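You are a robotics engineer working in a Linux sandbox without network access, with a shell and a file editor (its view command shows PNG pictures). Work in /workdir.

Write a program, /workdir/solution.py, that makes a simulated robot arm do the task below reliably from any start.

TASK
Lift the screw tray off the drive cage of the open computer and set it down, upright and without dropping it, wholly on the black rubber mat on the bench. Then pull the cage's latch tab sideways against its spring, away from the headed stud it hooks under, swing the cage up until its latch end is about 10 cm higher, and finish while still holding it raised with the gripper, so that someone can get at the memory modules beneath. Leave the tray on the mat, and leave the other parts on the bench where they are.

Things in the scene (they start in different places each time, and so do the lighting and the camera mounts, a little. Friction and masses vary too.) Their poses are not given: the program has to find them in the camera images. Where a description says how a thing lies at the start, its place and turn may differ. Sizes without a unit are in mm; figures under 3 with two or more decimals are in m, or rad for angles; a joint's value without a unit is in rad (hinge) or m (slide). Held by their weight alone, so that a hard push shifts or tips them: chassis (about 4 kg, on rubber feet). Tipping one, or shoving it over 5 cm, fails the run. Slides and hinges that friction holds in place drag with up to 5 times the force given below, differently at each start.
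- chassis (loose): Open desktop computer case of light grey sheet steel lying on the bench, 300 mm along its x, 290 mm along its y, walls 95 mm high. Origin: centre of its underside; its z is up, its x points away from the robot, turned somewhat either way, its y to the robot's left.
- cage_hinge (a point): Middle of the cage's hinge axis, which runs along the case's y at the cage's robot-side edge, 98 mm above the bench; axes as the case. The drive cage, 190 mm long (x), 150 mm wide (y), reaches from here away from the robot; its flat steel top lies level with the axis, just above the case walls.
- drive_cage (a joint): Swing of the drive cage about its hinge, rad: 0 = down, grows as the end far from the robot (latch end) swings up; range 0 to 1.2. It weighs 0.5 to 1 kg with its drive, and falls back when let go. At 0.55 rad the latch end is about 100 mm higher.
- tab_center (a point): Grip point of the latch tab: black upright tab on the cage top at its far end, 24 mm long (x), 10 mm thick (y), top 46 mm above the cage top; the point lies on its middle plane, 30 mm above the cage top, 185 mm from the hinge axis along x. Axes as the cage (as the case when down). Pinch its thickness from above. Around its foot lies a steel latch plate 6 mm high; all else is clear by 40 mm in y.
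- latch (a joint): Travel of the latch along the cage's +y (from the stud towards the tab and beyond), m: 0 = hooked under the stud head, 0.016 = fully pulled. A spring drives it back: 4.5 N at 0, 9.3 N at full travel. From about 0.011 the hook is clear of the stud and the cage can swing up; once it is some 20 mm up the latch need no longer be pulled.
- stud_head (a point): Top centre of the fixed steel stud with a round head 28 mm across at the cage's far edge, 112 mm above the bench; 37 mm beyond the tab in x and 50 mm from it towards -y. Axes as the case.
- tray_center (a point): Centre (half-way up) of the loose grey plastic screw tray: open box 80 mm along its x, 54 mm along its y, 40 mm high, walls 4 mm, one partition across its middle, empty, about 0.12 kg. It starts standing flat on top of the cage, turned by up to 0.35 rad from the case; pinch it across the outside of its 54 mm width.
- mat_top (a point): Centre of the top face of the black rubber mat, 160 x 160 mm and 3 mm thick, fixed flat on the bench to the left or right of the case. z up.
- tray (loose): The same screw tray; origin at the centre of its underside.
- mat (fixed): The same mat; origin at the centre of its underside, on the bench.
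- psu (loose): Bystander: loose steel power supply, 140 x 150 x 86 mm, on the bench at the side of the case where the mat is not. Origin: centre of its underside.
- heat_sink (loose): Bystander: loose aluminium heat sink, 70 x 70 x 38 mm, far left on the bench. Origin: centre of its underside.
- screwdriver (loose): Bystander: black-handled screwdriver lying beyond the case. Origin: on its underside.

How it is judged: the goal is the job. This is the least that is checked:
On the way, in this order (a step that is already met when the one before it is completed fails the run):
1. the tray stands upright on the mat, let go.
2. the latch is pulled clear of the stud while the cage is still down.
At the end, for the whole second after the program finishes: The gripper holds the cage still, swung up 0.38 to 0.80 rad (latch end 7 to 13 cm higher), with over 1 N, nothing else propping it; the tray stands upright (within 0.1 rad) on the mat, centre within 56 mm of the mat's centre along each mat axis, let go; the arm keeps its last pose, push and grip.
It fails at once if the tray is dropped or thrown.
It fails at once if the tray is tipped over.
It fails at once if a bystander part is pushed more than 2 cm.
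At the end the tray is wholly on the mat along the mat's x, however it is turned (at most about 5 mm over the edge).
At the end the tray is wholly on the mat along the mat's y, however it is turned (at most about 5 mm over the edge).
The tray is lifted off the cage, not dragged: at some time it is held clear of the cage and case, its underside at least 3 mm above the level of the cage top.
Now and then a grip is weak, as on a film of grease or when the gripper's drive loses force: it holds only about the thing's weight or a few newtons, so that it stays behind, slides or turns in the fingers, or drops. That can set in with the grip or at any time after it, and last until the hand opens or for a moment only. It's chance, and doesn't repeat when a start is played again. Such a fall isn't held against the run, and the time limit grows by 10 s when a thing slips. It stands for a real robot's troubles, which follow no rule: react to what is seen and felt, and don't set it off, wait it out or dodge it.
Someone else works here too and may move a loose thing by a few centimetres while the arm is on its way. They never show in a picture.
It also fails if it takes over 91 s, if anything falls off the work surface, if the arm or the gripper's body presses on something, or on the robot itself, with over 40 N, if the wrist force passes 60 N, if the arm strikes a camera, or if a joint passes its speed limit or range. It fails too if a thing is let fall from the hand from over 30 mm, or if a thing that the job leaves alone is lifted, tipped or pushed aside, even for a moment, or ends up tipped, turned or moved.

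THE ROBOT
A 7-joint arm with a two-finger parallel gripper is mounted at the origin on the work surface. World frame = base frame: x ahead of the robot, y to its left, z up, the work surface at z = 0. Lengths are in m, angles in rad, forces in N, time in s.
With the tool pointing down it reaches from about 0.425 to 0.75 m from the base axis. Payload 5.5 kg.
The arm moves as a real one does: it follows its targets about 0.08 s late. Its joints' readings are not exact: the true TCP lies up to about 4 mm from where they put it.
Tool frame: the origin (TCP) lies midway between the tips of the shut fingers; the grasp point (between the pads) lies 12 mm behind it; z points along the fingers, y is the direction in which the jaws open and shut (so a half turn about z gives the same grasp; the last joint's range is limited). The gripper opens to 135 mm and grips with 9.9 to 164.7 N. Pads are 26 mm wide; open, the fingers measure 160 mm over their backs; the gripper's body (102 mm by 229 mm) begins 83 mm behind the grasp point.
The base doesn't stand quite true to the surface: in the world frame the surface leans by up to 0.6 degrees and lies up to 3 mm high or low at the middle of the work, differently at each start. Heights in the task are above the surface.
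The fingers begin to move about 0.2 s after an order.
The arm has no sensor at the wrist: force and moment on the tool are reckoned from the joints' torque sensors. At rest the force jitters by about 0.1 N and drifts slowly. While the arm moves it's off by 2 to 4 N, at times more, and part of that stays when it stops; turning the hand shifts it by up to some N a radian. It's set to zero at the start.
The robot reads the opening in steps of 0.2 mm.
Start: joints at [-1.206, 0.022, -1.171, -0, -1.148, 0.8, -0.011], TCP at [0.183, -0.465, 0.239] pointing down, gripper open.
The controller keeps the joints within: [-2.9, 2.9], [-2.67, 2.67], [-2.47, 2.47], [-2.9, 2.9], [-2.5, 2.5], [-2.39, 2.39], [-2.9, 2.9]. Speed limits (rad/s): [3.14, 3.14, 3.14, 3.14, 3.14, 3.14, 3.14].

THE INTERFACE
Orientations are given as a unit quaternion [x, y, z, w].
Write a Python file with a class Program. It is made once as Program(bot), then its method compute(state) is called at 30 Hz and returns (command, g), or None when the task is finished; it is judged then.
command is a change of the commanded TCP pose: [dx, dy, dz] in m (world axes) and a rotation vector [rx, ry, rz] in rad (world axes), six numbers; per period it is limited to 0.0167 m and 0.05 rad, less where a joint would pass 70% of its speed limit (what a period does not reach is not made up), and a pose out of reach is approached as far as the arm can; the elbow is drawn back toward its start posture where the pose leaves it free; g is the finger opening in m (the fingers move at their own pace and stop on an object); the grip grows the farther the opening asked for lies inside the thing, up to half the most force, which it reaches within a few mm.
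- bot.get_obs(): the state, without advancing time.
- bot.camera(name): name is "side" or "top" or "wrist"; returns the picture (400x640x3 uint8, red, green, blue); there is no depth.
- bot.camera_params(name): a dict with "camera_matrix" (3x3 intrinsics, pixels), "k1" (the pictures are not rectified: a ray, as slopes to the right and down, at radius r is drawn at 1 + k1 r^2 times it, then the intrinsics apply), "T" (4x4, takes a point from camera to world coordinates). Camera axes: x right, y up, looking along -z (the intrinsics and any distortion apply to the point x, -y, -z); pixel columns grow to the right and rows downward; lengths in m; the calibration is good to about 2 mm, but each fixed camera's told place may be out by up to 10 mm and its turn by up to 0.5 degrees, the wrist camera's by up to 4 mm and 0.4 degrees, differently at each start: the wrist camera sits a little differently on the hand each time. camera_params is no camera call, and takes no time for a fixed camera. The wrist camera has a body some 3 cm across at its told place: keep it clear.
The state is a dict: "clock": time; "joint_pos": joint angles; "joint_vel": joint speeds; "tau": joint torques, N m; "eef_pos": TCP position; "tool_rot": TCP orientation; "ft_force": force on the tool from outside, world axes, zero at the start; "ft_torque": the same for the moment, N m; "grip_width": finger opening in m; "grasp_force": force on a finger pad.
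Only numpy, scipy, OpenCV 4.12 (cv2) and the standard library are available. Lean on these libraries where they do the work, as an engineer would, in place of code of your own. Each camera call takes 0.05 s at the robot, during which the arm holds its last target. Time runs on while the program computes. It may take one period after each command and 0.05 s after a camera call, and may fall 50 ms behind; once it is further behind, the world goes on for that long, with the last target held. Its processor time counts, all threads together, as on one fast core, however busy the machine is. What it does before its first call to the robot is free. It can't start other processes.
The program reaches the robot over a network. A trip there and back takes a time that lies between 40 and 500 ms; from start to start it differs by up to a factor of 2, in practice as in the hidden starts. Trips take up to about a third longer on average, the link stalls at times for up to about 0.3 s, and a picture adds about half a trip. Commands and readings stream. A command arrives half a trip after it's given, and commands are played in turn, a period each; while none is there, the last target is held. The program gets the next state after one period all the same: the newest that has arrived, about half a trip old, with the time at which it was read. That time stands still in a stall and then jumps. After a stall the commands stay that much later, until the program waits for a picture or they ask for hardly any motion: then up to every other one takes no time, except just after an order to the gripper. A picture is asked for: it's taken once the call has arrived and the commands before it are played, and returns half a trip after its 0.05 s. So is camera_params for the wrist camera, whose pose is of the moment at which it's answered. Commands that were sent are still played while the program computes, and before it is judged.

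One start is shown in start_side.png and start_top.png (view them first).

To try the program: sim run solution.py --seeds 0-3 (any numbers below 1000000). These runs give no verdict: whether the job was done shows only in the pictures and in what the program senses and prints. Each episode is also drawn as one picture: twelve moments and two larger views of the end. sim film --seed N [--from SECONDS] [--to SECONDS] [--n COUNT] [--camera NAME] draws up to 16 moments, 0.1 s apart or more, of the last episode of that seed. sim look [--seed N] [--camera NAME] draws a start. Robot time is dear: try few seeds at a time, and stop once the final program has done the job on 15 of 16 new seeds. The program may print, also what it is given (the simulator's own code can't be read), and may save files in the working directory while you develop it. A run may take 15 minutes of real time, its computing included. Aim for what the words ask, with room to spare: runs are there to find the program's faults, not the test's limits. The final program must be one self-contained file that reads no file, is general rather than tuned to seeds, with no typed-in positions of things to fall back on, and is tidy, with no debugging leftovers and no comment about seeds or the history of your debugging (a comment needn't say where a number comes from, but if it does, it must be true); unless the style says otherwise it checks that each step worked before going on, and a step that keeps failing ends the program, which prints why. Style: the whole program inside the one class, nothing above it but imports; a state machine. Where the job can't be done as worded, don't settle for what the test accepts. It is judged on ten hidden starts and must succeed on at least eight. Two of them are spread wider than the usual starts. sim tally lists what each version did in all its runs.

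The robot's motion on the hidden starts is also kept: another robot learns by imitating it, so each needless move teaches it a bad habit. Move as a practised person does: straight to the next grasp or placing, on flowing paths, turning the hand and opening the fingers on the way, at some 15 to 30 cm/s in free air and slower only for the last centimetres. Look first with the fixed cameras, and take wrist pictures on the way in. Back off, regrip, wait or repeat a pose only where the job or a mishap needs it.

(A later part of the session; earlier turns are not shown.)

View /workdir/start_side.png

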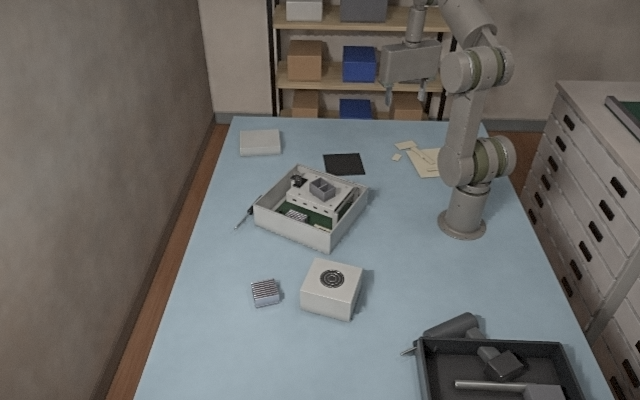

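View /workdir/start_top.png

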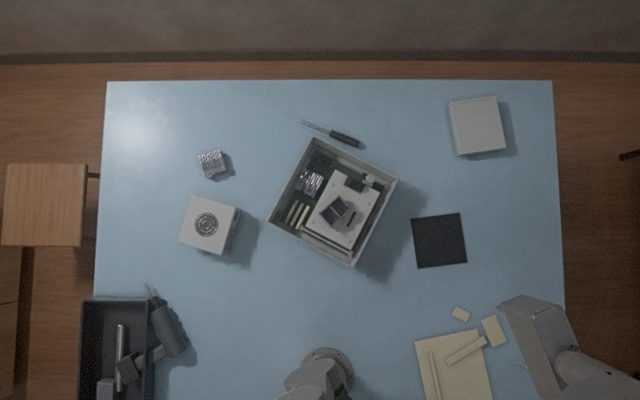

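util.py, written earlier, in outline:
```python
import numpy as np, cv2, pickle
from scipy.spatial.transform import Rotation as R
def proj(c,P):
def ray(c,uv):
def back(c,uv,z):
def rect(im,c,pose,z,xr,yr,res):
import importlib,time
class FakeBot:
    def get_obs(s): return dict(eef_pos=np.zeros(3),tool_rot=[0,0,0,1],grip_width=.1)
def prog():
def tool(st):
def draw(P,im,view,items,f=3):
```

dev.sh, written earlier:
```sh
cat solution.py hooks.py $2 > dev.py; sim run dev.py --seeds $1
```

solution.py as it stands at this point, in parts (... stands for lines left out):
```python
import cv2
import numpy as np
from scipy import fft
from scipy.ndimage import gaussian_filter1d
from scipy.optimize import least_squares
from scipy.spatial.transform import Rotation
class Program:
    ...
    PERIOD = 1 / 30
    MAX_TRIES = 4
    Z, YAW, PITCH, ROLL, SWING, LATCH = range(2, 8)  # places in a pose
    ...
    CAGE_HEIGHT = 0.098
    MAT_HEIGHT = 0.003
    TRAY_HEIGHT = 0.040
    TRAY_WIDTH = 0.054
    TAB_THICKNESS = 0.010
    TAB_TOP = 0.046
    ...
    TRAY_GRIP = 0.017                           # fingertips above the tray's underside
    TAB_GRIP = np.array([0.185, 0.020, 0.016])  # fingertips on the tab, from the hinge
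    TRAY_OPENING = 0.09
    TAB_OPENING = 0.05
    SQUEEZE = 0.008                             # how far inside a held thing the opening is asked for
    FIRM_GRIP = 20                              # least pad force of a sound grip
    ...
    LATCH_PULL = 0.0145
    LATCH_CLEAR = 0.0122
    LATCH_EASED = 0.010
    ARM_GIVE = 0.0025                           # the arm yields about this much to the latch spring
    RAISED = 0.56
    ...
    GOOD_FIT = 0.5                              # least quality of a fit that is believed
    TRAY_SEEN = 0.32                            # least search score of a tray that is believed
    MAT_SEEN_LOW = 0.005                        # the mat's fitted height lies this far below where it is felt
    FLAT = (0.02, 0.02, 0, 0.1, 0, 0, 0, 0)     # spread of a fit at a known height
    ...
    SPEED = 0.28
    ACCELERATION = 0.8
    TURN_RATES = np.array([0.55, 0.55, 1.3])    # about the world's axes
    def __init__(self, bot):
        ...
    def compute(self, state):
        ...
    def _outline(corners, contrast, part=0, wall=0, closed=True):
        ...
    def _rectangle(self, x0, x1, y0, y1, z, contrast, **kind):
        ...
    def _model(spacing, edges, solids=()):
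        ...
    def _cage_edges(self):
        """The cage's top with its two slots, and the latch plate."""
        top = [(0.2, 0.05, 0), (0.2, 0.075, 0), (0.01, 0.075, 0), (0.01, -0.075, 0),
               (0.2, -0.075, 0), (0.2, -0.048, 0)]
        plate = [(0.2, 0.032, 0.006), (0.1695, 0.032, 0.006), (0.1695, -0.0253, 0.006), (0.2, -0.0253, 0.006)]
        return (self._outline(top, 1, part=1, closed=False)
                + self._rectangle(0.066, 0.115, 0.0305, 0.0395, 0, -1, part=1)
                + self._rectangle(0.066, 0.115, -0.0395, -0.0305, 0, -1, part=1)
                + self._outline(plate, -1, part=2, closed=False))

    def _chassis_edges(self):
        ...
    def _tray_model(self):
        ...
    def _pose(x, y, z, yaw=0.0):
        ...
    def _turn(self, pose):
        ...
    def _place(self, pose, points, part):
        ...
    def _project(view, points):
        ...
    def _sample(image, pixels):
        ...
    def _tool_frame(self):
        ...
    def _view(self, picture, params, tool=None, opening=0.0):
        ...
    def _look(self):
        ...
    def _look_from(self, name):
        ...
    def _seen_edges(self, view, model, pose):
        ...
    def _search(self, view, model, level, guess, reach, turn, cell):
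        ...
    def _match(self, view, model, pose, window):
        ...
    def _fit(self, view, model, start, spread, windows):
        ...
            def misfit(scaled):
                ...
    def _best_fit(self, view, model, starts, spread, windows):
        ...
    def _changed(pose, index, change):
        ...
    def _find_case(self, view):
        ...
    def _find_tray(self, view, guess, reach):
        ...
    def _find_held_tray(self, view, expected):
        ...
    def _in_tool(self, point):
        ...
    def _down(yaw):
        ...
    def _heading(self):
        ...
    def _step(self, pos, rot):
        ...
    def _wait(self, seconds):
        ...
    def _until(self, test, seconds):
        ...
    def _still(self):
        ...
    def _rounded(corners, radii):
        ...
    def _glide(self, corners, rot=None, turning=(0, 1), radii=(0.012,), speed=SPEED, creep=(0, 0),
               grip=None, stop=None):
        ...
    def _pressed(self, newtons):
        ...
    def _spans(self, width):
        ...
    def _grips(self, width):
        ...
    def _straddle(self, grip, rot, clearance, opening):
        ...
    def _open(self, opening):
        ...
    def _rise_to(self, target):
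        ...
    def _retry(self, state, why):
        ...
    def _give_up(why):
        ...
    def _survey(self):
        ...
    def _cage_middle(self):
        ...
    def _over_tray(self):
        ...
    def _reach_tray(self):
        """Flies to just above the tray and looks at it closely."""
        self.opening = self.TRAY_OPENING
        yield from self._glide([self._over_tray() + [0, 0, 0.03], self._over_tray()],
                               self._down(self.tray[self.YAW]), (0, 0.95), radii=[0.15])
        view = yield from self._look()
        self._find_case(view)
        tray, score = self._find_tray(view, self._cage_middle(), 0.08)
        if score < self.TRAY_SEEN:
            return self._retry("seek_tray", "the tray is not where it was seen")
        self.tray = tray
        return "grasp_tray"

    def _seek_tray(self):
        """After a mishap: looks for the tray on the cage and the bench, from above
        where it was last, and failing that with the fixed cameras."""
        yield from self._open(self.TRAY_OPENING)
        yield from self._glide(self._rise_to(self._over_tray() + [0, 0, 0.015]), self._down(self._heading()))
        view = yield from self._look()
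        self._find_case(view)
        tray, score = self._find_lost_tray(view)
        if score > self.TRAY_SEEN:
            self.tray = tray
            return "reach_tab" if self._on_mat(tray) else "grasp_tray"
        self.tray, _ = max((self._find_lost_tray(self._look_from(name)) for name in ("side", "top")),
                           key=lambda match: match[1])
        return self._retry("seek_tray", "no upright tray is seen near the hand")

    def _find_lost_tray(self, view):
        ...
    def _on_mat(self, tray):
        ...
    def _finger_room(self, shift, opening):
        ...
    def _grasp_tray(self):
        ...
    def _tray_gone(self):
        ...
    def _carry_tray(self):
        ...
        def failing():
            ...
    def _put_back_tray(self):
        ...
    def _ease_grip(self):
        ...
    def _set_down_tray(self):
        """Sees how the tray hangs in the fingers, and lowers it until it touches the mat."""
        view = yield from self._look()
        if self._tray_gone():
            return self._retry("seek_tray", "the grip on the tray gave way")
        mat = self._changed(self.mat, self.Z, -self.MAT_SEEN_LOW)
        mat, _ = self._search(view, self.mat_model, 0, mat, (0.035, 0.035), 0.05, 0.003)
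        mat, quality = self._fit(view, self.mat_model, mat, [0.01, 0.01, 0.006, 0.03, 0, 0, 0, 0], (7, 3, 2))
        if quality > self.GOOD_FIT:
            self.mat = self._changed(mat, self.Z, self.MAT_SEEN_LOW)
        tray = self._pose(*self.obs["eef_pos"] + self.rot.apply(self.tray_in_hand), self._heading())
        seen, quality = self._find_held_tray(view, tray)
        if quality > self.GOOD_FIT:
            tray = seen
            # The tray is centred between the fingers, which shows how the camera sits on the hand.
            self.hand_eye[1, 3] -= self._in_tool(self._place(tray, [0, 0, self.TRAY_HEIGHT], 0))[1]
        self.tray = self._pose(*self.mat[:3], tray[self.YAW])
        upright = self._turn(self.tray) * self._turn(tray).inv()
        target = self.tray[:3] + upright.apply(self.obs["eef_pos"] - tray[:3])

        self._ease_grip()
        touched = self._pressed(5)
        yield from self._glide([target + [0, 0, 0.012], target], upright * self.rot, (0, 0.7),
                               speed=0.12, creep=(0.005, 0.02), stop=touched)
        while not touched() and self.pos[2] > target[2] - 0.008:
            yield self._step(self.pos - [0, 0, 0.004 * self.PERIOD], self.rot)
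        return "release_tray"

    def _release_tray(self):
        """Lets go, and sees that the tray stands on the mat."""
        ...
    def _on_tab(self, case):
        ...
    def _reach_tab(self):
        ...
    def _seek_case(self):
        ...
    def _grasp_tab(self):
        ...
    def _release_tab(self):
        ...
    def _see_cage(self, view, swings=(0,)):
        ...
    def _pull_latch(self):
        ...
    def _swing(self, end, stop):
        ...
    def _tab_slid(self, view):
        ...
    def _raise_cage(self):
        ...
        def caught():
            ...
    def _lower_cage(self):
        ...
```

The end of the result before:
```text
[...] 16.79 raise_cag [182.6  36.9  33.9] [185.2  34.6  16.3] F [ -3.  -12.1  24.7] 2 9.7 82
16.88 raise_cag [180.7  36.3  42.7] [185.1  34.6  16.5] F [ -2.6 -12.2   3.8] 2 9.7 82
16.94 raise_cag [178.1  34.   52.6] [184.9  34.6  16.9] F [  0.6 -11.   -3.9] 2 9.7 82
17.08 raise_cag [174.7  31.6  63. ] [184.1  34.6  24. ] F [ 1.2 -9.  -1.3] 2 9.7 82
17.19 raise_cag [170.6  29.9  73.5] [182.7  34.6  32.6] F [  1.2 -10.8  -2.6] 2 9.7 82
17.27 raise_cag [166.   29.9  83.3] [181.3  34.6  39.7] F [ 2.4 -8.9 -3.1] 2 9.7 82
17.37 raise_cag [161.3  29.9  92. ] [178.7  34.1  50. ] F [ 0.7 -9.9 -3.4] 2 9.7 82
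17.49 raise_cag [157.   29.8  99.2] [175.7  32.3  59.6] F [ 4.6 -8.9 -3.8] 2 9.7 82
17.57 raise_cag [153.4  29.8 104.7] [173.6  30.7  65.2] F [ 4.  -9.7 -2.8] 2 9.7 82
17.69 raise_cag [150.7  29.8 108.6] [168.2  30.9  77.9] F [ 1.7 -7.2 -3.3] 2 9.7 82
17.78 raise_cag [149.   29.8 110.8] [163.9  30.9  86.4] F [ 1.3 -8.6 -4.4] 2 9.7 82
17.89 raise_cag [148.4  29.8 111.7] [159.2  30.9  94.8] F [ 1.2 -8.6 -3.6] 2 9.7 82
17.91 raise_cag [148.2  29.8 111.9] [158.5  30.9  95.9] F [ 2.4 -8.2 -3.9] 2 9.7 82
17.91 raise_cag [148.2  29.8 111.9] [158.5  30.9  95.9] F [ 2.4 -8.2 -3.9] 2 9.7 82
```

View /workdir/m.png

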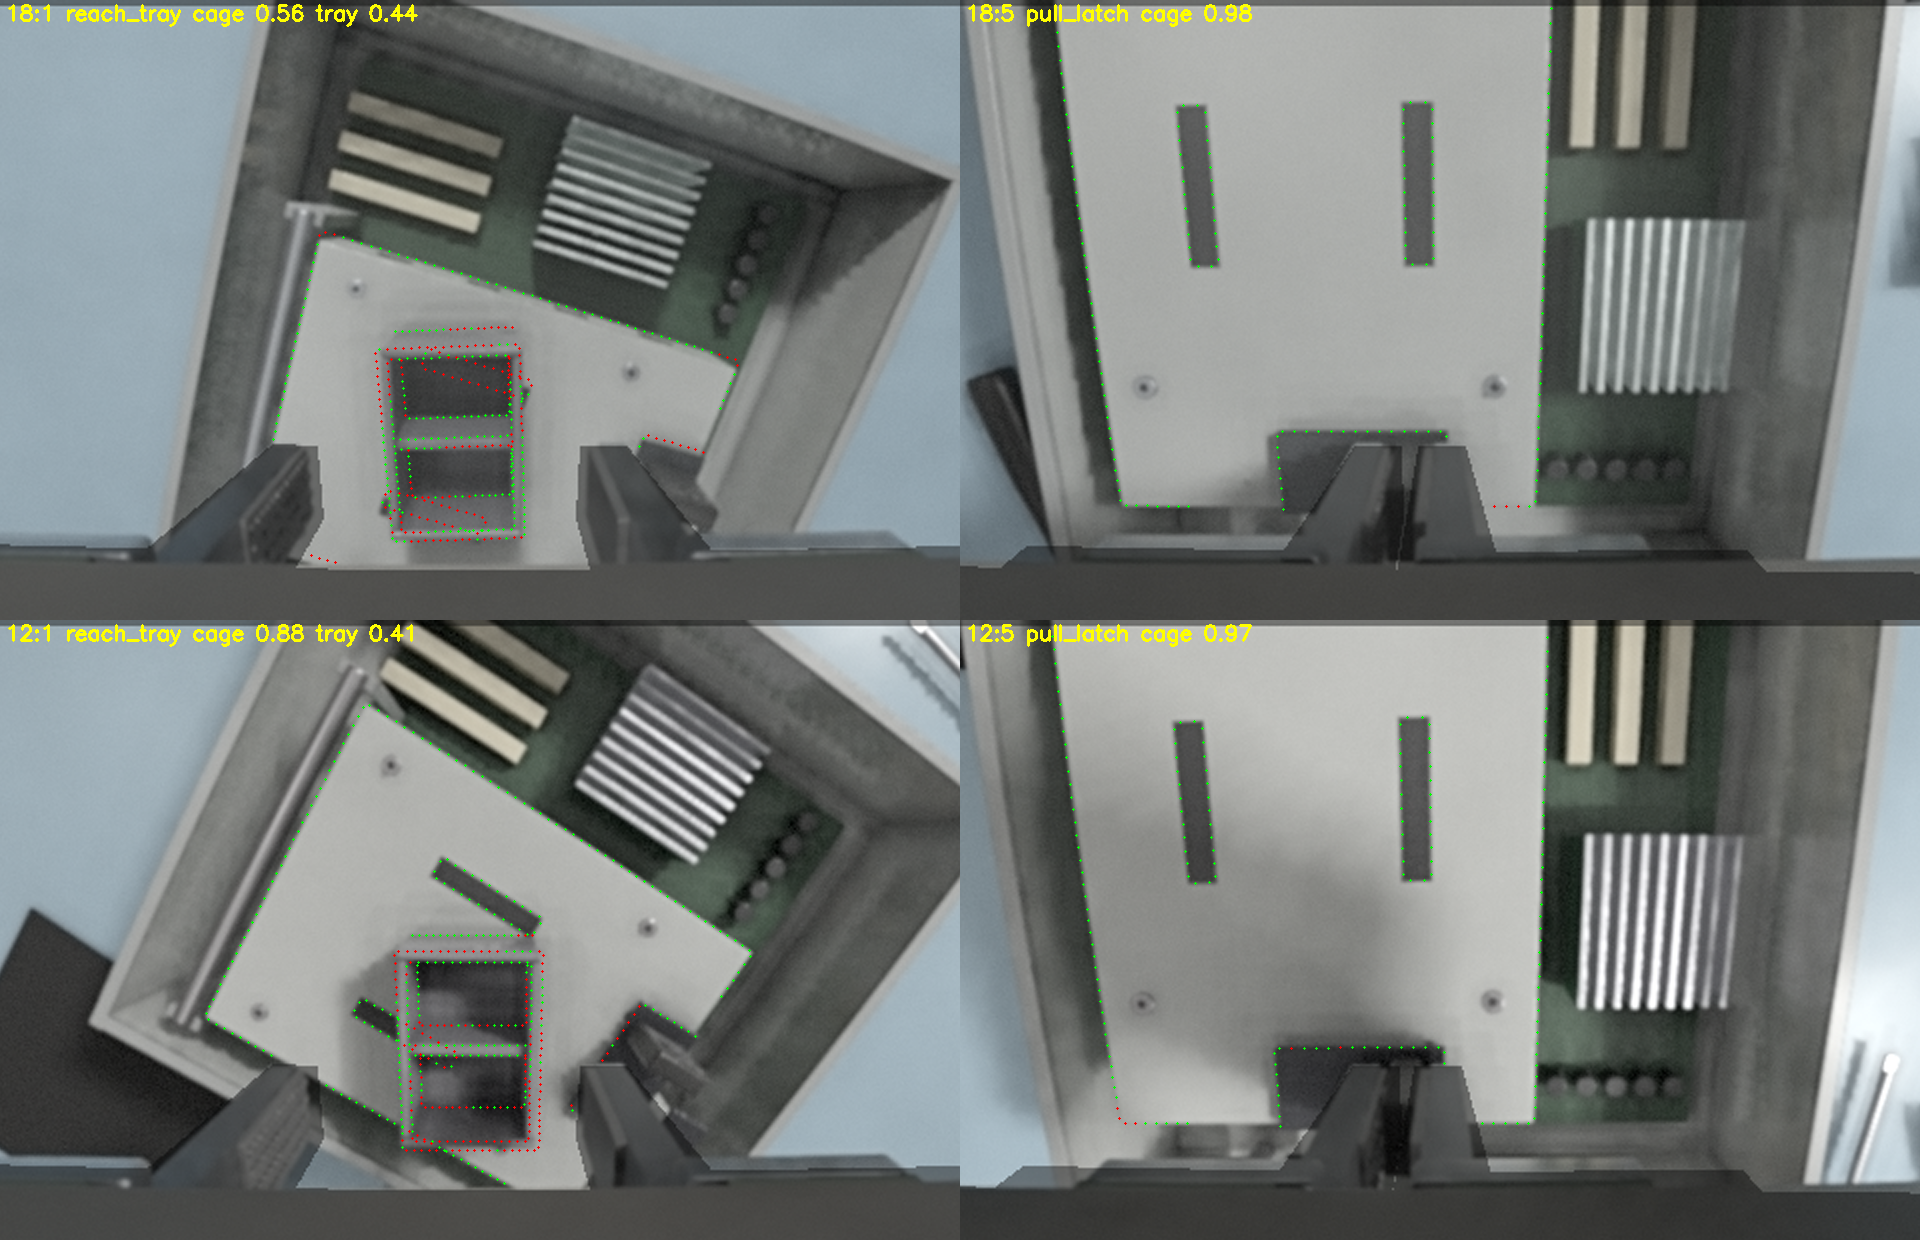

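```bash
cd /workdir; python3 - <<'E'
s=open('solution.py').read()
def rep(a,b,n=1):
    global s
    assert a in s,a
    s=s.replace(a,b,n)
rep("self._outline(top, 1, part=1, closed=False)","self._outline(top, 1, part=1, wall=-1, closed=False)")
rep('''        self._find_case(view)
        tray, score = self._find_lost_tray(view)''','''        if np.linalg.norm((self.pos - self._cage_middle()[:3])[:2]) < 0.1:
            self._find_case(view)
        tray, score = self._find_lost_tray(view)''')
rep('''0.004 * self.PERIOD], self.rot)
''','''0.004 * self.PERIOD], self.rot)
        if touched():  # take back half of what was commanded before the touch was reported
            overshoot = np.clip(self.obs["eef_pos"][2] - self.pos[2], 0, 0.003)
            yield self._step(self.pos + [0, 0, overshoot / 2], self.rot)
''')
open('solution.py','w').write(s)
E
cat > t6.py <<'E'
from util import *
P=prog()
for n in list(range(4,20)):
  D=load(n);S=[v[4] for v in D['views']];P.case=D['fits'][0][3];o=[]
  for i in (1,S.index('reach_tab')):
    P.case=D['fits'][0][3]
    im,p,t,op,st=D['views'][i];v=P._view(im,p,t,op);ok=P._find_case(v);o.append((P.case.copy(),P._fit(v,P.cage_model,P.case,[1e-9]+[0]*7,(2,))[1],ok))
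  print(n,np.round((o[0][0]-o[1][0])[:4]*1e3,1),[(round(x[1],2),bool(x[2])) for x in o])
E
python3 t6.py; awk 'length>120' solution.py; sed -n 295,500p solution.py
```

```text
4 [ 5.6  1.7 -1.5 -0. ] [(np.float64(0.75), True), (np.float64(0.95), True)]
5 [-0.5  1.2 -1.1 -0.5] [(np.float64(0.83), True), (np.float64(0.97), True)]
6 [-0.4  0.9 -1.9 -2.8] [(np.float64(0.74), True), (np.float64(0.98), True)]
7 [-0.9  2.8 -1.9 -2.9] [(np.float64(0.77), True), (np.float64(1.0), True)]
8 [ 0.8  1.8 -1.  -0.6] [(np.float64(0.85), True), (np.float64(1.0), True)]
9 [-1.1  0.9 -2.2  1. ] [(np.float64(0.89), True), (np.float64(1.0), True)]
10 [-1.3  1.7 -1.2 -2.6] [(np.float64(0.83), True), (np.float64(1.0), True)]
11 [ 1.9  2.9 -1.5 -1.1] [(np.float64(0.83), True), (np.float64(0.93), True)]
12 [-0.7  1.7 -2.   0.7] [(np.float64(0.88), True), (np.float64(0.99), True)]
13 [ 0.3 -1.6 -0.3  1.2] [(np.float64(0.85), True), (np.float64(0.98), True)]
14 [-3.2 -2.7 -2.  -0.2] [(np.float64(0.9), True), (np.float64(0.98), True)]
15 [-0.5  0.   0.7  4.4] [(np.float64(0.7), True), (np.float64(1.0), True)]
16 [-4.2 -0.3 -0.4  0.7] [(np.float64(0.77), True), (np.float64(0.99), True)]
17 [ 2.5  3.5 -2.   1.2] [(np.float64(0.82), True), (np.float64(0.93), True)]
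18 [ 1.2  4.5 -1.8  2.4] [(np.float64(0.52), True), (np.float64(1.0), True)]
19 [ 0.2 -2.7 -1.8 -0. ] [(np.float64(0.8), True), (np.float64(1.0), True)]
        bend = np.minimum(before[pick] - 2 * middle[pick] + after[pick], -1e-9)
        shift = offsets[pick[1]] + 0.25 * np.clip((before[pick] - after[pick]) / bend, -1, 1)
        return weight, (weight > 0) & peaks[pick], shift, pixels + shift[:, None] * normals, normals

    def _fit(self, view, model, start, spread, windows):
        """Refines a pose; spread says how far each coordinate may be off (0: not at all).
        Returns the pose and its quality: the share of visible edge points that agree."""
        pose, spread = start.copy(), np.array(spread, float)
        free = spread > 0
        for window in windows:
            weight, found, _, targets, normals = self._match(view, model, pose, window)
            if found.sum() < 20:
                return pose, 0.0
            points, part, scale = model["point"][found], model["part"][found], window / 4

            def misfit(scaled):
                pose[free] = start[free] + scaled * spread[free]
                error = self._project(view, self._place(pose, points, part)) - targets[found]
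                error = (error * normals[found]).sum(1) / scale
                cauchy = scale * np.sign(error) * np.sqrt(np.log1p(error ** 2))
                return np.r_[weight[found] * cauchy, scaled]

            misfit(least_squares(misfit, (pose - start)[free] / spread[free], max_nfev=6).x)
        weight, found, shift, _, _ = self._match(view, model, pose, 2)
        return pose, weight[found & (np.abs(shift) < 1)].sum() / max(weight.sum(), 50)

    def _best_fit(self, view, model, starts, spread, windows):
        return max((self._fit(view, model, start, spread, windows) for start in starts), key=lambda fit: fit[1])

    @staticmethod
    def _changed(pose, index, change):
        pose = pose.copy()
        pose[index] += change
        return pose

    def _find_case(self, view):
        """Updates the case's pose from a wrist picture; it may have been moved."""
        guess, _ = self._search(view, self.case_model, 0, self._pose(*self.case[:4]), (0.08, 0.08), 0.3, 0.004)
        guess, _ = self._search(view, self.case_model, 0, guess, (0.006, 0.006), 0.03, 0.002)
        starts, spread = [guess], [0.005, 0.005, 0.004, 0.02, 0.004, 0.004, 0, 0]
        if self.unlatched:  # a cage that fell back may rest with its hook on the stud
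            starts.append(self._changed(guess, self.SWING, 0.05))
            spread[self.Z], spread[self.SWING], spread[self.LATCH] = 0.0005, 0.03, 0.003
        pose, quality = self._best_fit(view, self.cage_model, starts, spread, (6, 3, 2))
        if quality > self.GOOD_FIT:
            self.case = pose
        return quality > self.GOOD_FIT

    def _find_tray(self, view, guess, reach):
        """The upright tray near guess and at its height, however turned: pose and score."""
        model, level = self.tray_model, self.TRAY_HEIGHT
        guess, _ = self._search(view, model, level, guess, (reach, reach), np.pi / 2, 0.002)
        # The two compartments look alike, so that match may be out by one of them.
        starts = [np.r_[self._place(guess, [x, 0, 0], 0), guess[3:]] for x in (0, -0.038, 0.038)]
        return max((self._search(view, model, level, start, (0.01, 0.01), 0.08, 0.001) for start in starts),
                   key=lambda match: match[1])

    def _find_held_tray(self, view, expected):
        """The tray in the fingers, where it may have slid down or turned: pose and quality."""
        model, slides = self.tray_model, (0, 0.007, 0.014)
        starts = [self._search(view, model, self.TRAY_HEIGHT, self._changed(expected, self.Z, -slide),
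                               (0.012, 0.012), 0, 0.001)[0] for slide in slides]
        level = self._best_fit(view, model, starts, [0.005, 0.005, 0.004, 0.01, 0, 0, 0, 0], (4, 3, 2))
        if level[1] > 0.62:
            return level
        pads = self.obs["eef_pos"] + [0, 0, 0.012]
        turned = []
        for start in starts:
            for pitch in (-0.4, -0.2, 0.2, 0.4):
                pose = self._changed(start, self.PITCH, pitch)
                pose[:3] = pads + (self._turn(pose) * self._turn(start).inv()).apply(start[:3] - pads)
                turned.append(pose)
        tilted = self._best_fit(view, model, turned, [0.01, 0.004, 0.006, 0.01, 0.1, 0, 0, 0], (6, 3, 2))
        return tilted if tilted[1] > level[1] + 0.12 else level

    def _in_tool(self, point):
        tool = self._tool_frame()
        return (point - tool[:3, 3]) @ tool[:3, :3]

    # ----------------------------------------------------------------- motion

    @staticmethod
    def _down(yaw):
        """The hand pointing down, jaws across the heading yaw, camera on the near side."""
        return Rotation.from_euler("ZY", [yaw, np.pi])

    def _heading(self):
        across = self.rot.apply([0, 1, 0])
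        return np.arctan2(-across[0], across[1])

    def _step(self, pos, rot):
        command = np.r_[pos - self.pos, (rot * self.rot.inv()).as_rotvec()]
        self.pos, self.rot = np.array(pos), rot
        return command

    def _wait(self, seconds):
        for _ in range(round(seconds / self.PERIOD)):
            yield np.zeros(6)

    def _until(self, test, seconds):
        """Holds the pose until test() is true, for so long at most. Returns test()."""
        for _ in range(round(seconds / self.PERIOD)):
            if test():
                break
            yield np.zeros(6)
        return test()

    def _still(self):
        return np.abs(self.obs["joint_vel"]).max() < 0.04

    @staticmethod
    def _rounded(corners, radii):
        """A polyline with rounded corners, sampled about every millimetre, and its lengths."""
        path = [corners[0]]
        u = np.linspace(0, 1, 30)[:, None]
        for corner, after, radius in zip(corners[1:], corners[2:], radii):
            start, end = (corner + (other - corner) * min(share, radius / (np.linalg.norm(other - corner) + 1e-9))
                          for other, share in ((path[-1], 1.0), (after, 0.9)))
            path.extend((1 - u) ** 2 * start + 2 * u * (1 - u) * corner + u ** 2 * end)
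        path = np.array(path + [corners[-1]])
        run = np.r_[0, np.cumsum(np.linalg.norm(np.diff(path, axis=0), axis=1) + 1e-9)]
        lengths = np.linspace(0, run[-1], max(20, int(run[-1] / 0.001)))
        return np.column_stack([np.interp(lengths, run, axis) for axis in path.T]), lengths

    def _glide(self, corners, rot=None, turning=(0, 1), radii=(0.012,), speed=SPEED, creep=(0, 0),
               grip=None, stop=None):
        """One flowing move through corners. The hand turns to rot over the share turning
        of the way. creep: (length, speed) of the last stretch. grip: (opening, seconds
        before the end). Returns False if stop() cut the move short."""
        path, lengths = self._rounded([self.pos] + [np.array(c, float) for c in corners], radii)
        first = self.rot
        turn = np.zeros(3) if rot is None else (rot * first.inv()).as_rotvec()
        u = np.clip((lengths / lengths[-1] - turning[0]) / (turning[1] - turning[0]), 0, 1)
        turned = (u + u * u * (3 - 2 * u)) / 2
        gap = lengths[1]
        turn_time = np.linalg.norm(turn / self.TURN_RATES)
        limit = np.minimum(speed, gap / (np.gradient(turned) * turn_time + 1e-12))
        limit[lengths > lengths[-1] - creep[0] + 1e-9] = creep[1]
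        limit[[0, -1]] = 0
        ramp = 2 * self.ACCELERATION * np.abs(lengths[:, None] - lengths)
        limit = np.sqrt((limit ** 2 + ramp).min(1))
        times = np.r_[0, np.cumsum(2 * gap / (limit[1:] + limit[:-1]))]
        ticks = np.arange(-2, times[-1] / self.PERIOD + 3) * self.PERIOD
        progress = gaussian_filter1d(np.interp(ticks, times, lengths), 1.0, mode="nearest", truncate=2)[1:]

        command = np.zeros(6)
        for tick, length in enumerate(progress):
            if stop is not None and stop():
                for share in (0.6, 0.3):
                    yield self._step(self.pos + share * command[:3], self.rot)
                return False
            if grip is not None and (len(progress) - tick) * self.PERIOD <= grip[1]:
                self.opening = grip[0]
            pos = np.array([np.interp(length, lengths, axis) for axis in path.T])
            command = self._step(pos, Rotation.from_rotvec(turn * np.interp(length, lengths, turned)) * first)
            yield command
        return True

    def _pressed(self, newtons):
        """A test for whether the hand is pushed up by this much more than now."""
        rest = self.obs["ft_force"][2]
        return lambda: self.obs["ft_force"][2] - rest > newtons

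    def _spans(self, width):
        return abs(self.obs["grip_width"] - width) < 0.003

    def _grips(self, width):
        return self._spans(width) and self.obs["grasp_force"] > self.FIRM_GRIP

    def _straddle(self, grip, rot, clearance, opening):
        """Comes down on grip from clearance above it and shuts the fingers to opening.
        Returns False if something was in the way."""
        return self._glide([grip - rot.apply([0, 0, clearance]), grip], rot, (0, 0.6), speed=0.15,
                           creep=(0.025, 0.08), grip=(opening, 0.1), stop=self._pressed(12))

    def _open(self, opening):
        self.opening = opening
        yield from self._wait(0.27)

    def _rise_to(self, target):
        """Corners of a path to target that first rises to its height, if need be."""
        return [np.r_[self.pos[:2], target[2]], target] if self.pos[2] < target[2] - 0.005 else [target]

    def _retry(self, state, why):
        """The state to go on with after a mishap, unless that mishap keeps coming back."""
        self.tries[why] = self.tries.get(why, 0) + 1
        if self.tries[why] >= self.MAX_TRIES:
            return self._give_up(why)
        print("Recovering:", why)
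        return state

    @staticmethod
    def _give_up(why):
        print("Giving up:", why)
        return "failed"

    # ----------------------------------------------------------- states: tray

    def _survey(self):
        """Finds the case, the tray and the mat in the top picture."""
        view = self._look_from("top")
        self.wrist_params = self.bot.camera_params("wrist")
        self.obs = self.bot.get_obs()
        self.hand_eye = np.linalg.inv(self._tool_frame()) @ self.wrist_params["T"]

        ahead = self._pose(0.47, 0, self.CAGE_HEIGHT)  # the searches cover the arm's reach
```

```bash
cd /workdir; sim run solution.py --seeds 1000-1015 | tee final.txt
```

```text
seed 1000: ran (22.46 s, 0.31 s of it while the program computed)
  peaks (forces smoothed over 0.04 s; joint_speed as a share of its limit): {'wrist_N': 16.89, 'joint_speed': 0.37}
  printed:
    Done: the tray stands on the mat and the cage is held raised.
seed 1001: ran (19.81 s, 0.38 s of it while the program computed)
  peaks (forces smoothed over 0.04 s; joint_speed as a share of its limit): {'wrist_N': 11.75, 'joint_speed': 0.49}
  printed:
    Done: the tray stands on the mat and the cage is held raised.
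seed 1002: ran (19.07 s, 0.38 s of it while the program computed)
  peaks (forces smoothed over 0.04 s; joint_speed as a share of its limit): {'wrist_N': 16.89, 'joint_speed': 0.42}
  printed:
    Done: the tray stands on the mat and the cage is held raised.
seed 1003: ran (25.37 s, 0.55 s of it while the program computed)
  peaks (forces smoothed over 0.04 s; joint_speed as a share of its limit): {'wrist_N': 18.3, 'joint_speed': 0.45}
  printed:
    Recovering: the grip on the tray gave way
    Done: the tray stands on the mat and the cage is held raised.
seed 1004: ran (19.94 s, 0.45 s of it while the program computed)
  peaks (forces smoothed over 0.04 s; joint_speed as a share of its limit): {'wrist_N': 21.72, 'joint_speed': 0.28}
  printed:
    Done: the tray stands on the mat and the cage is held raised.
seed 1005: ran (18.96 s, 0.38 s of it while the program computed)
  peaks (forces smoothed over 0.04 s; joint_speed as a share of its limit): {'wrist_N': 20.33, 'joint_speed': 0.48}
  printed:
    Done: the tray stands on the mat and the cage is held raised.
seed 1006: ran (20.28 s, 0.43 s of it while the program computed)
  peaks (forces smoothed over 0.04 s; joint_speed as a share of its limit): {'wrist_N': 22.92, 'joint_speed': 0.29}
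  printed:
    Done: the tray stands on the mat and the cage is held raised.
seed 1007: ran (19.96 s, 0.47 s of it while the program computed)
  peaks (forces smoothed over 0.04 s; joint_speed as a share of its limit): {'wrist_N': 18.22, 'joint_speed': 0.31}
  printed:
    Done: the tray stands on the mat and the cage is held raised.
seed 1008: ran (21.07 s, 0.38 s of it while the program computed)
  peaks (forces smoothed over 0.04 s; joint_speed as a share of its limit): {'wrist_N': 16.86, 'joint_speed': 0.3}
  printed:
    Done: the tray stands on the mat and the cage is held raised.
seed 1009: ran (20.41 s, 0.48 s of it while the program computed)
  peaks (forces smoothed over 0.04 s; joint_speed as a share of its limit): {'wrist_N': 15.59, 'joint_speed': 0.25}
  printed:
    Done: the tray stands on the mat and the cage is held raised.
seed 1010: ran (21.93 s, 0.44 s of it while the program computed)
  peaks (forces smoothed over 0.04 s; joint_speed as a share of its limit): {'wrist_N': 22.67, 'joint_speed': 0.34}
  printed:
    Done: the tray stands on the mat and the cage is held raised.
seed 1011: ran (21.12 s, 0.42 s of it while the program computed)
  peaks (forces smoothed over 0.04 s; joint_speed as a share of its limit): {'wrist_N': 28.16, 'joint_speed': 0.43}
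  printed:
    Done: the tray stands on the mat and the cage is held raised.
seed 1012: ran (19.15 s, 0.34 s of it while the program computed)
  peaks (forces smoothed over 0.04 s; joint_speed as a share of its limit): {'wrist_N': 14.25, 'joint_speed': 0.32}
  printed:
    Done: the tray stands on the mat and the cage is held raised.
seed 1013: ran (20.45 s, 0.36 s of it while the program computed)
  peaks (forces smoothed over 0.04 s; joint_speed as a share of its limit): {'wrist_N': 24.41, 'joint_speed': 0.27}
  printed:
    Done: the tray stands on the mat and the cage is held raised.
seed 1014: ran (19.07 s, 0.4 s of it while the program computed)
  peaks (forces smoothed over 0.04 s; joint_speed as a share of its limit): {'wrist_N': 26.64, 'joint_speed': 0.42}
  printed:
    Done: the tray stands on the mat and the cage is held raised.
seed 1015: ran (20.34 s, 0.34 s of it while the program computed)
  peaks (forces smoothed over 0.04 s; joint_speed as a share of its limit): {'wrist_N': 33.85, 'joint_speed': 0.28}
  printed:
    Done: the tray stands on the mat and the cage is held raised.
seed 1000 drawn, picture: /workdir/pics/film_42_1000.png
seed 1001 drawn, picture: /workdir/pics/film_42_1001.png
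seed 1002 drawn, picture: /workdir/pics/film_42_1002.png
seed 1003 drawn, picture: /workdir/pics/film_42_1003.png
seed 1004 drawn, picture: /workdir/pics/film_42_1004.png
seed 1005 drawn, picture: /workdir/pics/film_42_1005.png
seed 1006 drawn, picture: /workdir/pics/film_42_1006.png
seed 1007 drawn, picture: /workdir/pics/film_42_1007.png
seed 1008 drawn, picture: /workdir/pics/film_42_1008.png
seed 1009 drawn, picture: /workdir/pics/film_42_1009.png
seed 1010 drawn, picture: /workdir/pics/film_42_1010.png
seed 1011 drawn, picture: /workdir/pics/film_42_1011.png
seed 1012 drawn, picture: /workdir/pics/film_42_1012.png
seed 1013 drawn, picture: /workdir/pics/film_42_1013.png
seed 1014 drawn, picture: /workdir/pics/film_42_1014.png
seed 1015 drawn, picture: /workdir/pics/film_42_1015.png
16 run
```

```bash
cd /workdir; python3 -c "
import cv2,numpy as np
o=[]
for s in range(1000,1016):
    f=cv2.imread(f'pics/film_42_{s}.png');c=lambda a:cv2.resize(a,None,fx=2,fy=2,interpolation=cv2.INTER_CUBIC)
    t=np.hstack([c(f[50:200,70:240]),c(f[500:650,970:1140]),f[800:1100,730:1100]]).copy();cv2.putText(t,str(s),(5,20),0,.7,(0,255,255),2);o.append(t)
for k in (0,1): cv2.imwrite(f'e{k}.png',np.vstack([np.hstack(o[i:i+2]) for i in range(8*k,8*k+8,2)]))
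"; sim tally | tail -5; sim film --seed 1003 --from 4.5 --to 14 --n 16
```

View /workdir/e0.png

View /workdir/e1.png

```text
version 8, dev.py: 1 runs, on seeds 7; peak wrist force 24 N, highest fall 0 mm, largest shift of a thing to be left alone 0 mm
version 9, dev.py: 1 runs, on seeds 3; peak wrist force 23 N, highest fall 5 mm, largest shift of a thing to be left alone 0 mm
version 10, dev.py: 1 runs, on seeds 131; peak wrist force 17 N, highest fall 0 mm, largest shift of a thing to be left alone 0 mm
version 11, dev.py: 8 runs, on seeds 200-207; peak wrist force 34 N, highest fall 0 mm, largest shift of a thing to be left alone 0 mm
version 12, solution.py as it stands: 16 runs, on seeds 1000-1015; peak wrist force 34 N, highest fall 0 mm, largest shift of a thing to be left alone 0 mm
picture: /workdir/pics/part_1_1003.png
```

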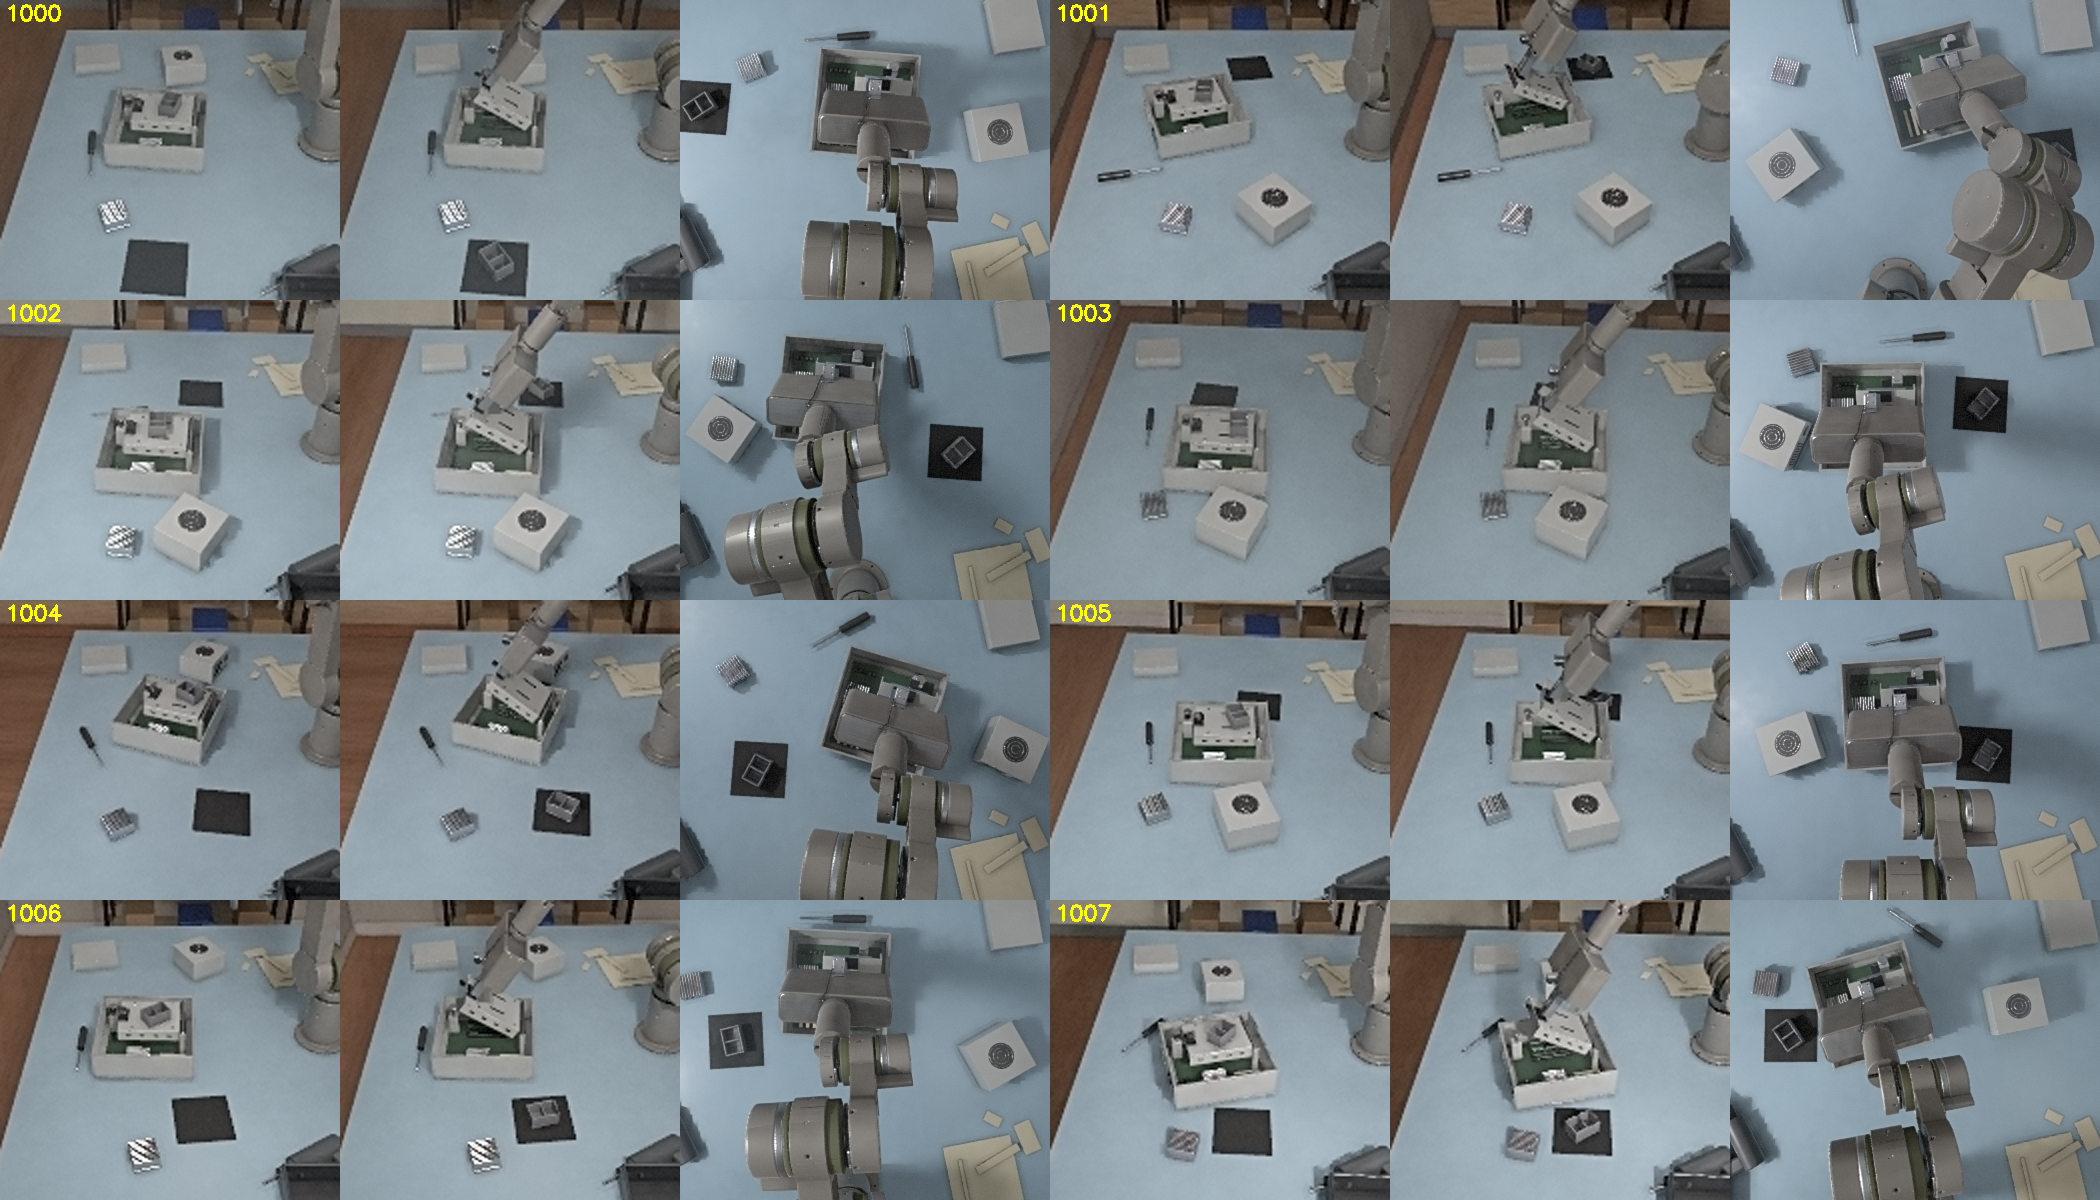

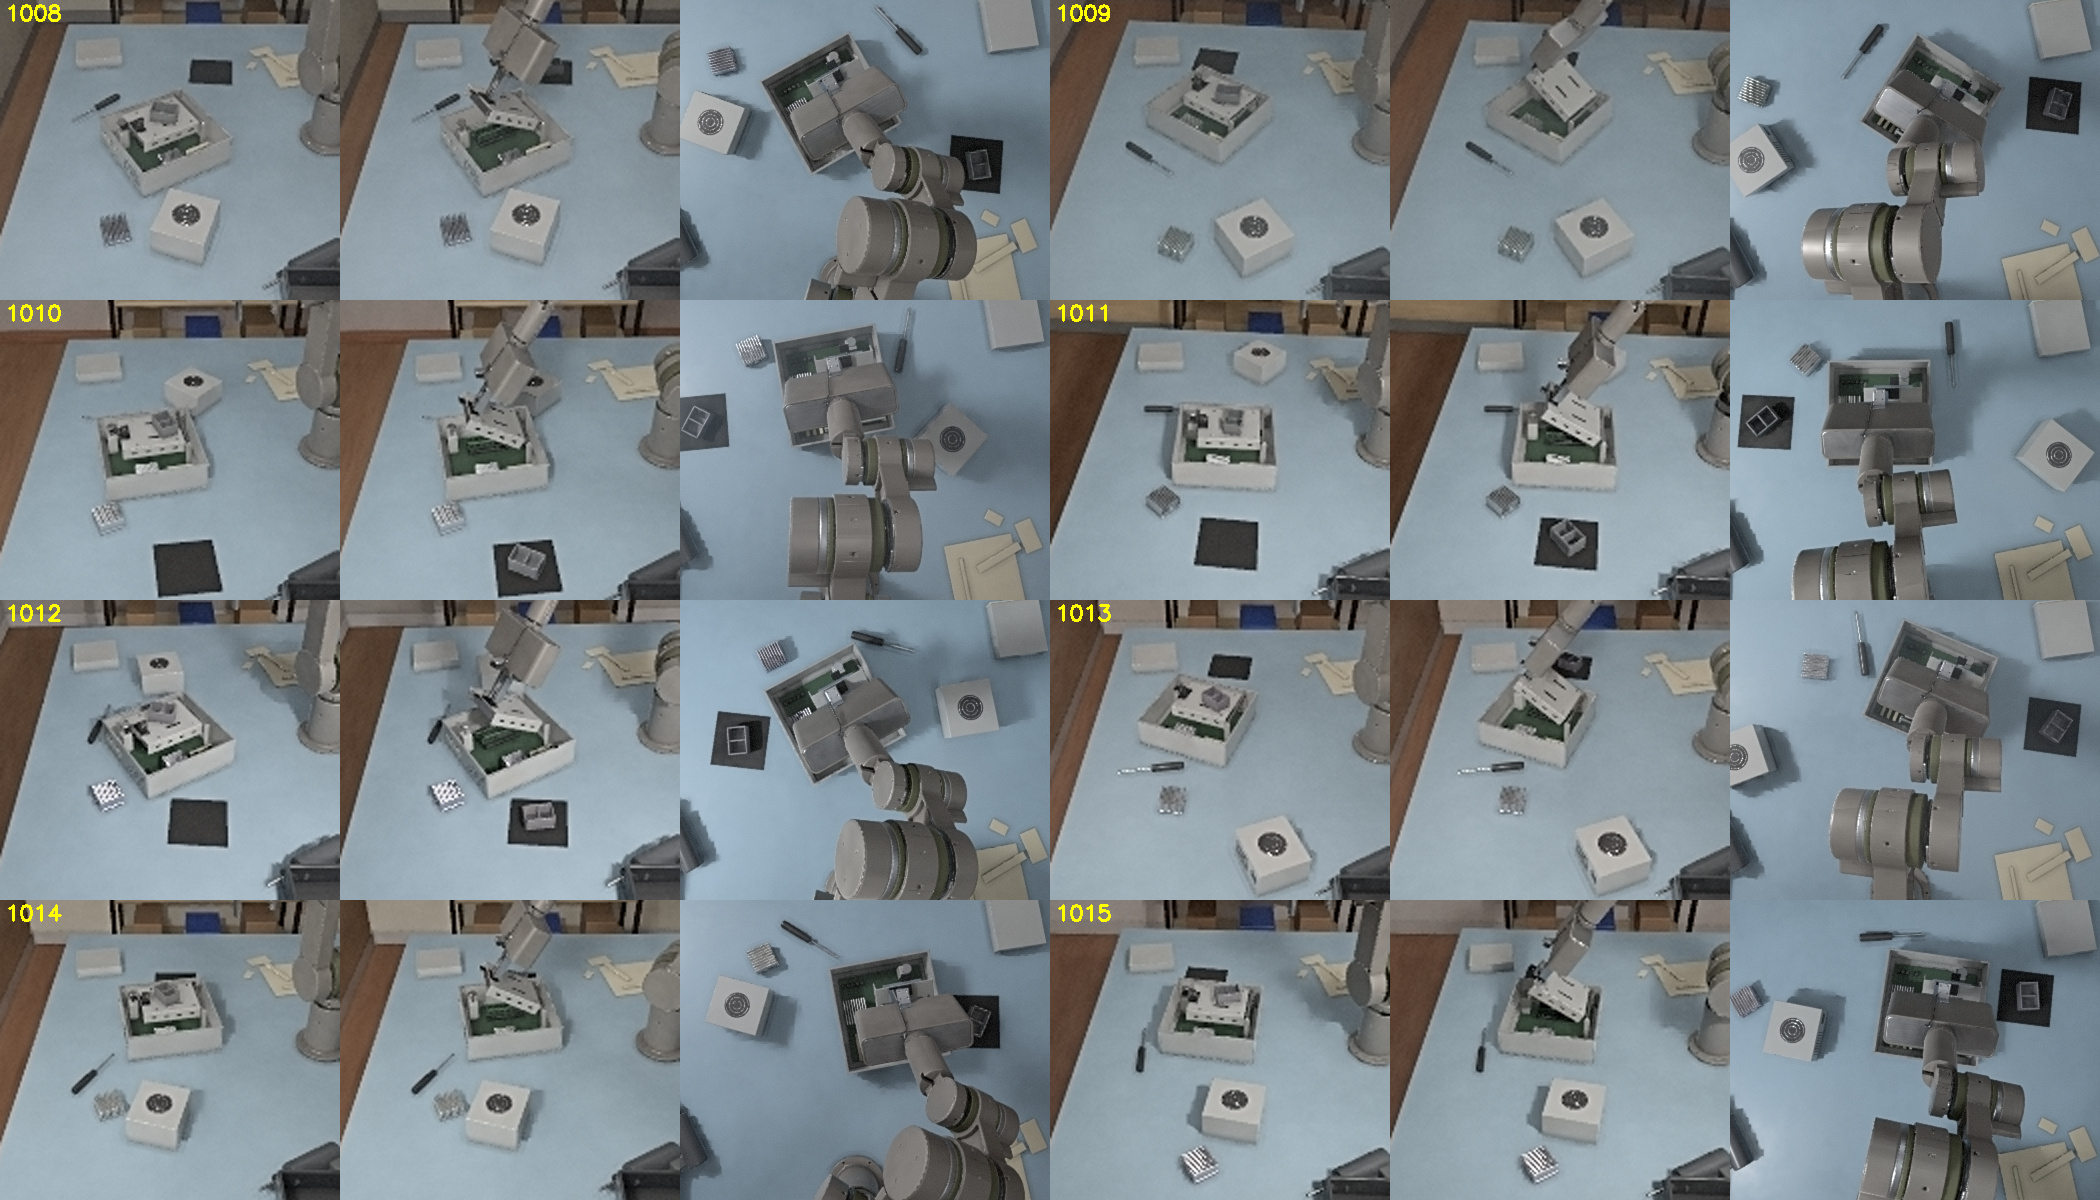

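View /workdir/pics/part_1_1003.png

```bash
cd /workdir; mkdir -p dev; mv probe*.py t[0-9].py x_*.py util.py hooks.py dev.py dev.sh show.py log.py st.py mv.py give.py m.png m2.png e?.png final.txt data dev/; rm -rf __pycache__; ls; grep -n "seed\|open(" solution.py; sim tally | head -8
```

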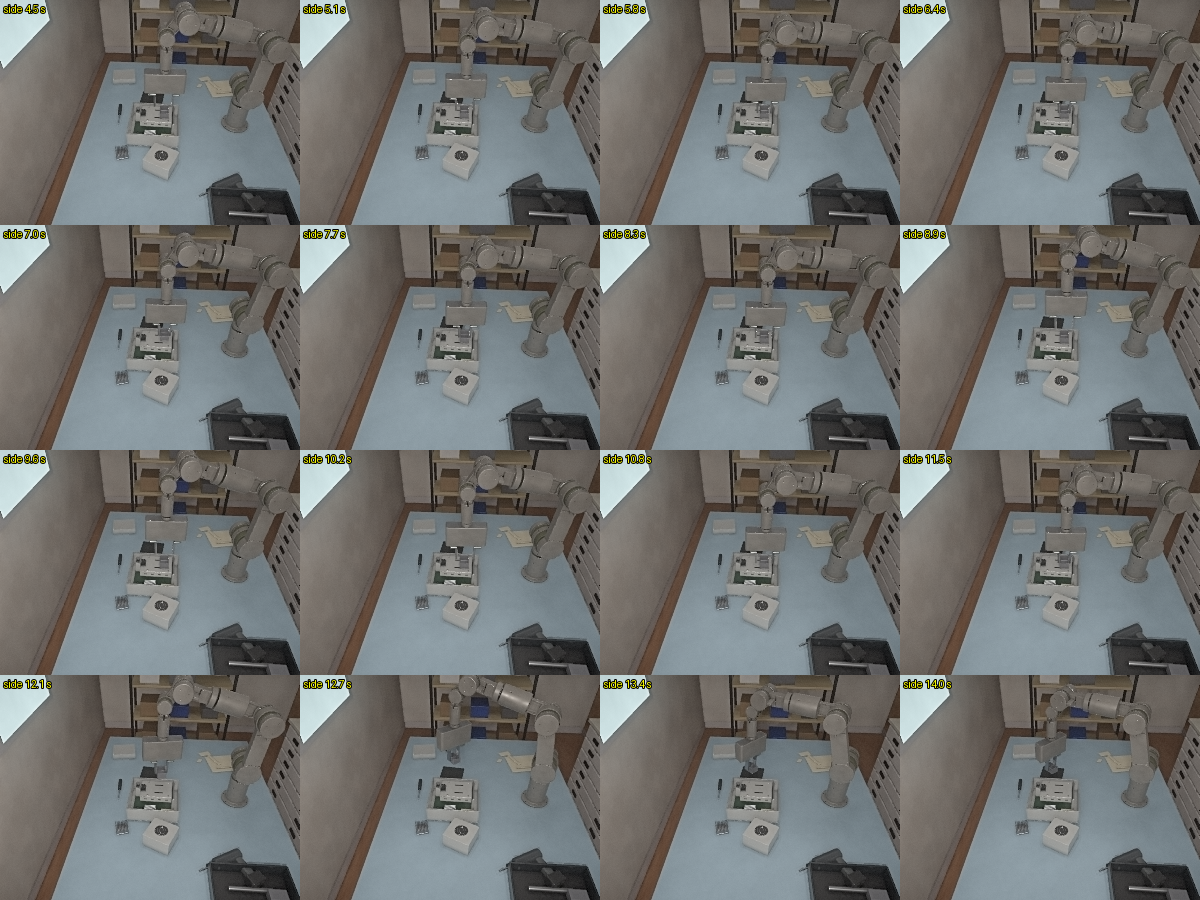

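```text
dev
pics
solution.py
start_side.png
start_top.png
470:    def _open(self, opening):
538:        yield from self._open(self.TRAY_OPENING)
664:        yield from self._open(self.TRAY_WIDTH + 0.03)
710:        yield from self._open(self.TAB_OPENING)
version 1, probe0.py: 1 runs, on seeds 1; peak wrist force 0 N, highest fall 0 mm, largest shift of a thing to be left alone 0 mm
version 2, probe1.py: 1 runs, on seeds 1; peak wrist force 2 N, highest fall 0 mm, largest shift of a thing to be left alone 0 mm
version 3, dev.py: 1 runs, on seeds 1; peak wrist force 60 N, highest fall 0 mm, largest shift of a thing to be left alone 0 mm
version 4, dev.py: 1 runs, on seeds 1; peak wrist force 24 N, highest fall 0 mm, largest shift of a thing to be left alone 0 mm
version 5, dev.py: 4 runs, on seeds 2-5; peak wrist force 49 N, highest fall 0 mm, largest shift of a thing to be left alone 0 mm
version 6, dev.py: 2 runs, on seeds 2-3; peak wrist force 40 N, highest fall 0 mm, largest shift of a thing to be left alone 0 mm
version 7, dev.py: 5 runs, on seeds 2-6; peak wrist force 29 N, highest fall 0 mm, largest shift of a thing to be left alone 0 mm
version 8, dev.py: 1 runs, on seeds 7; peak wrist force 24 N, highest fall 0 mm, largest shift of a thing to be left alone 0 mm
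```

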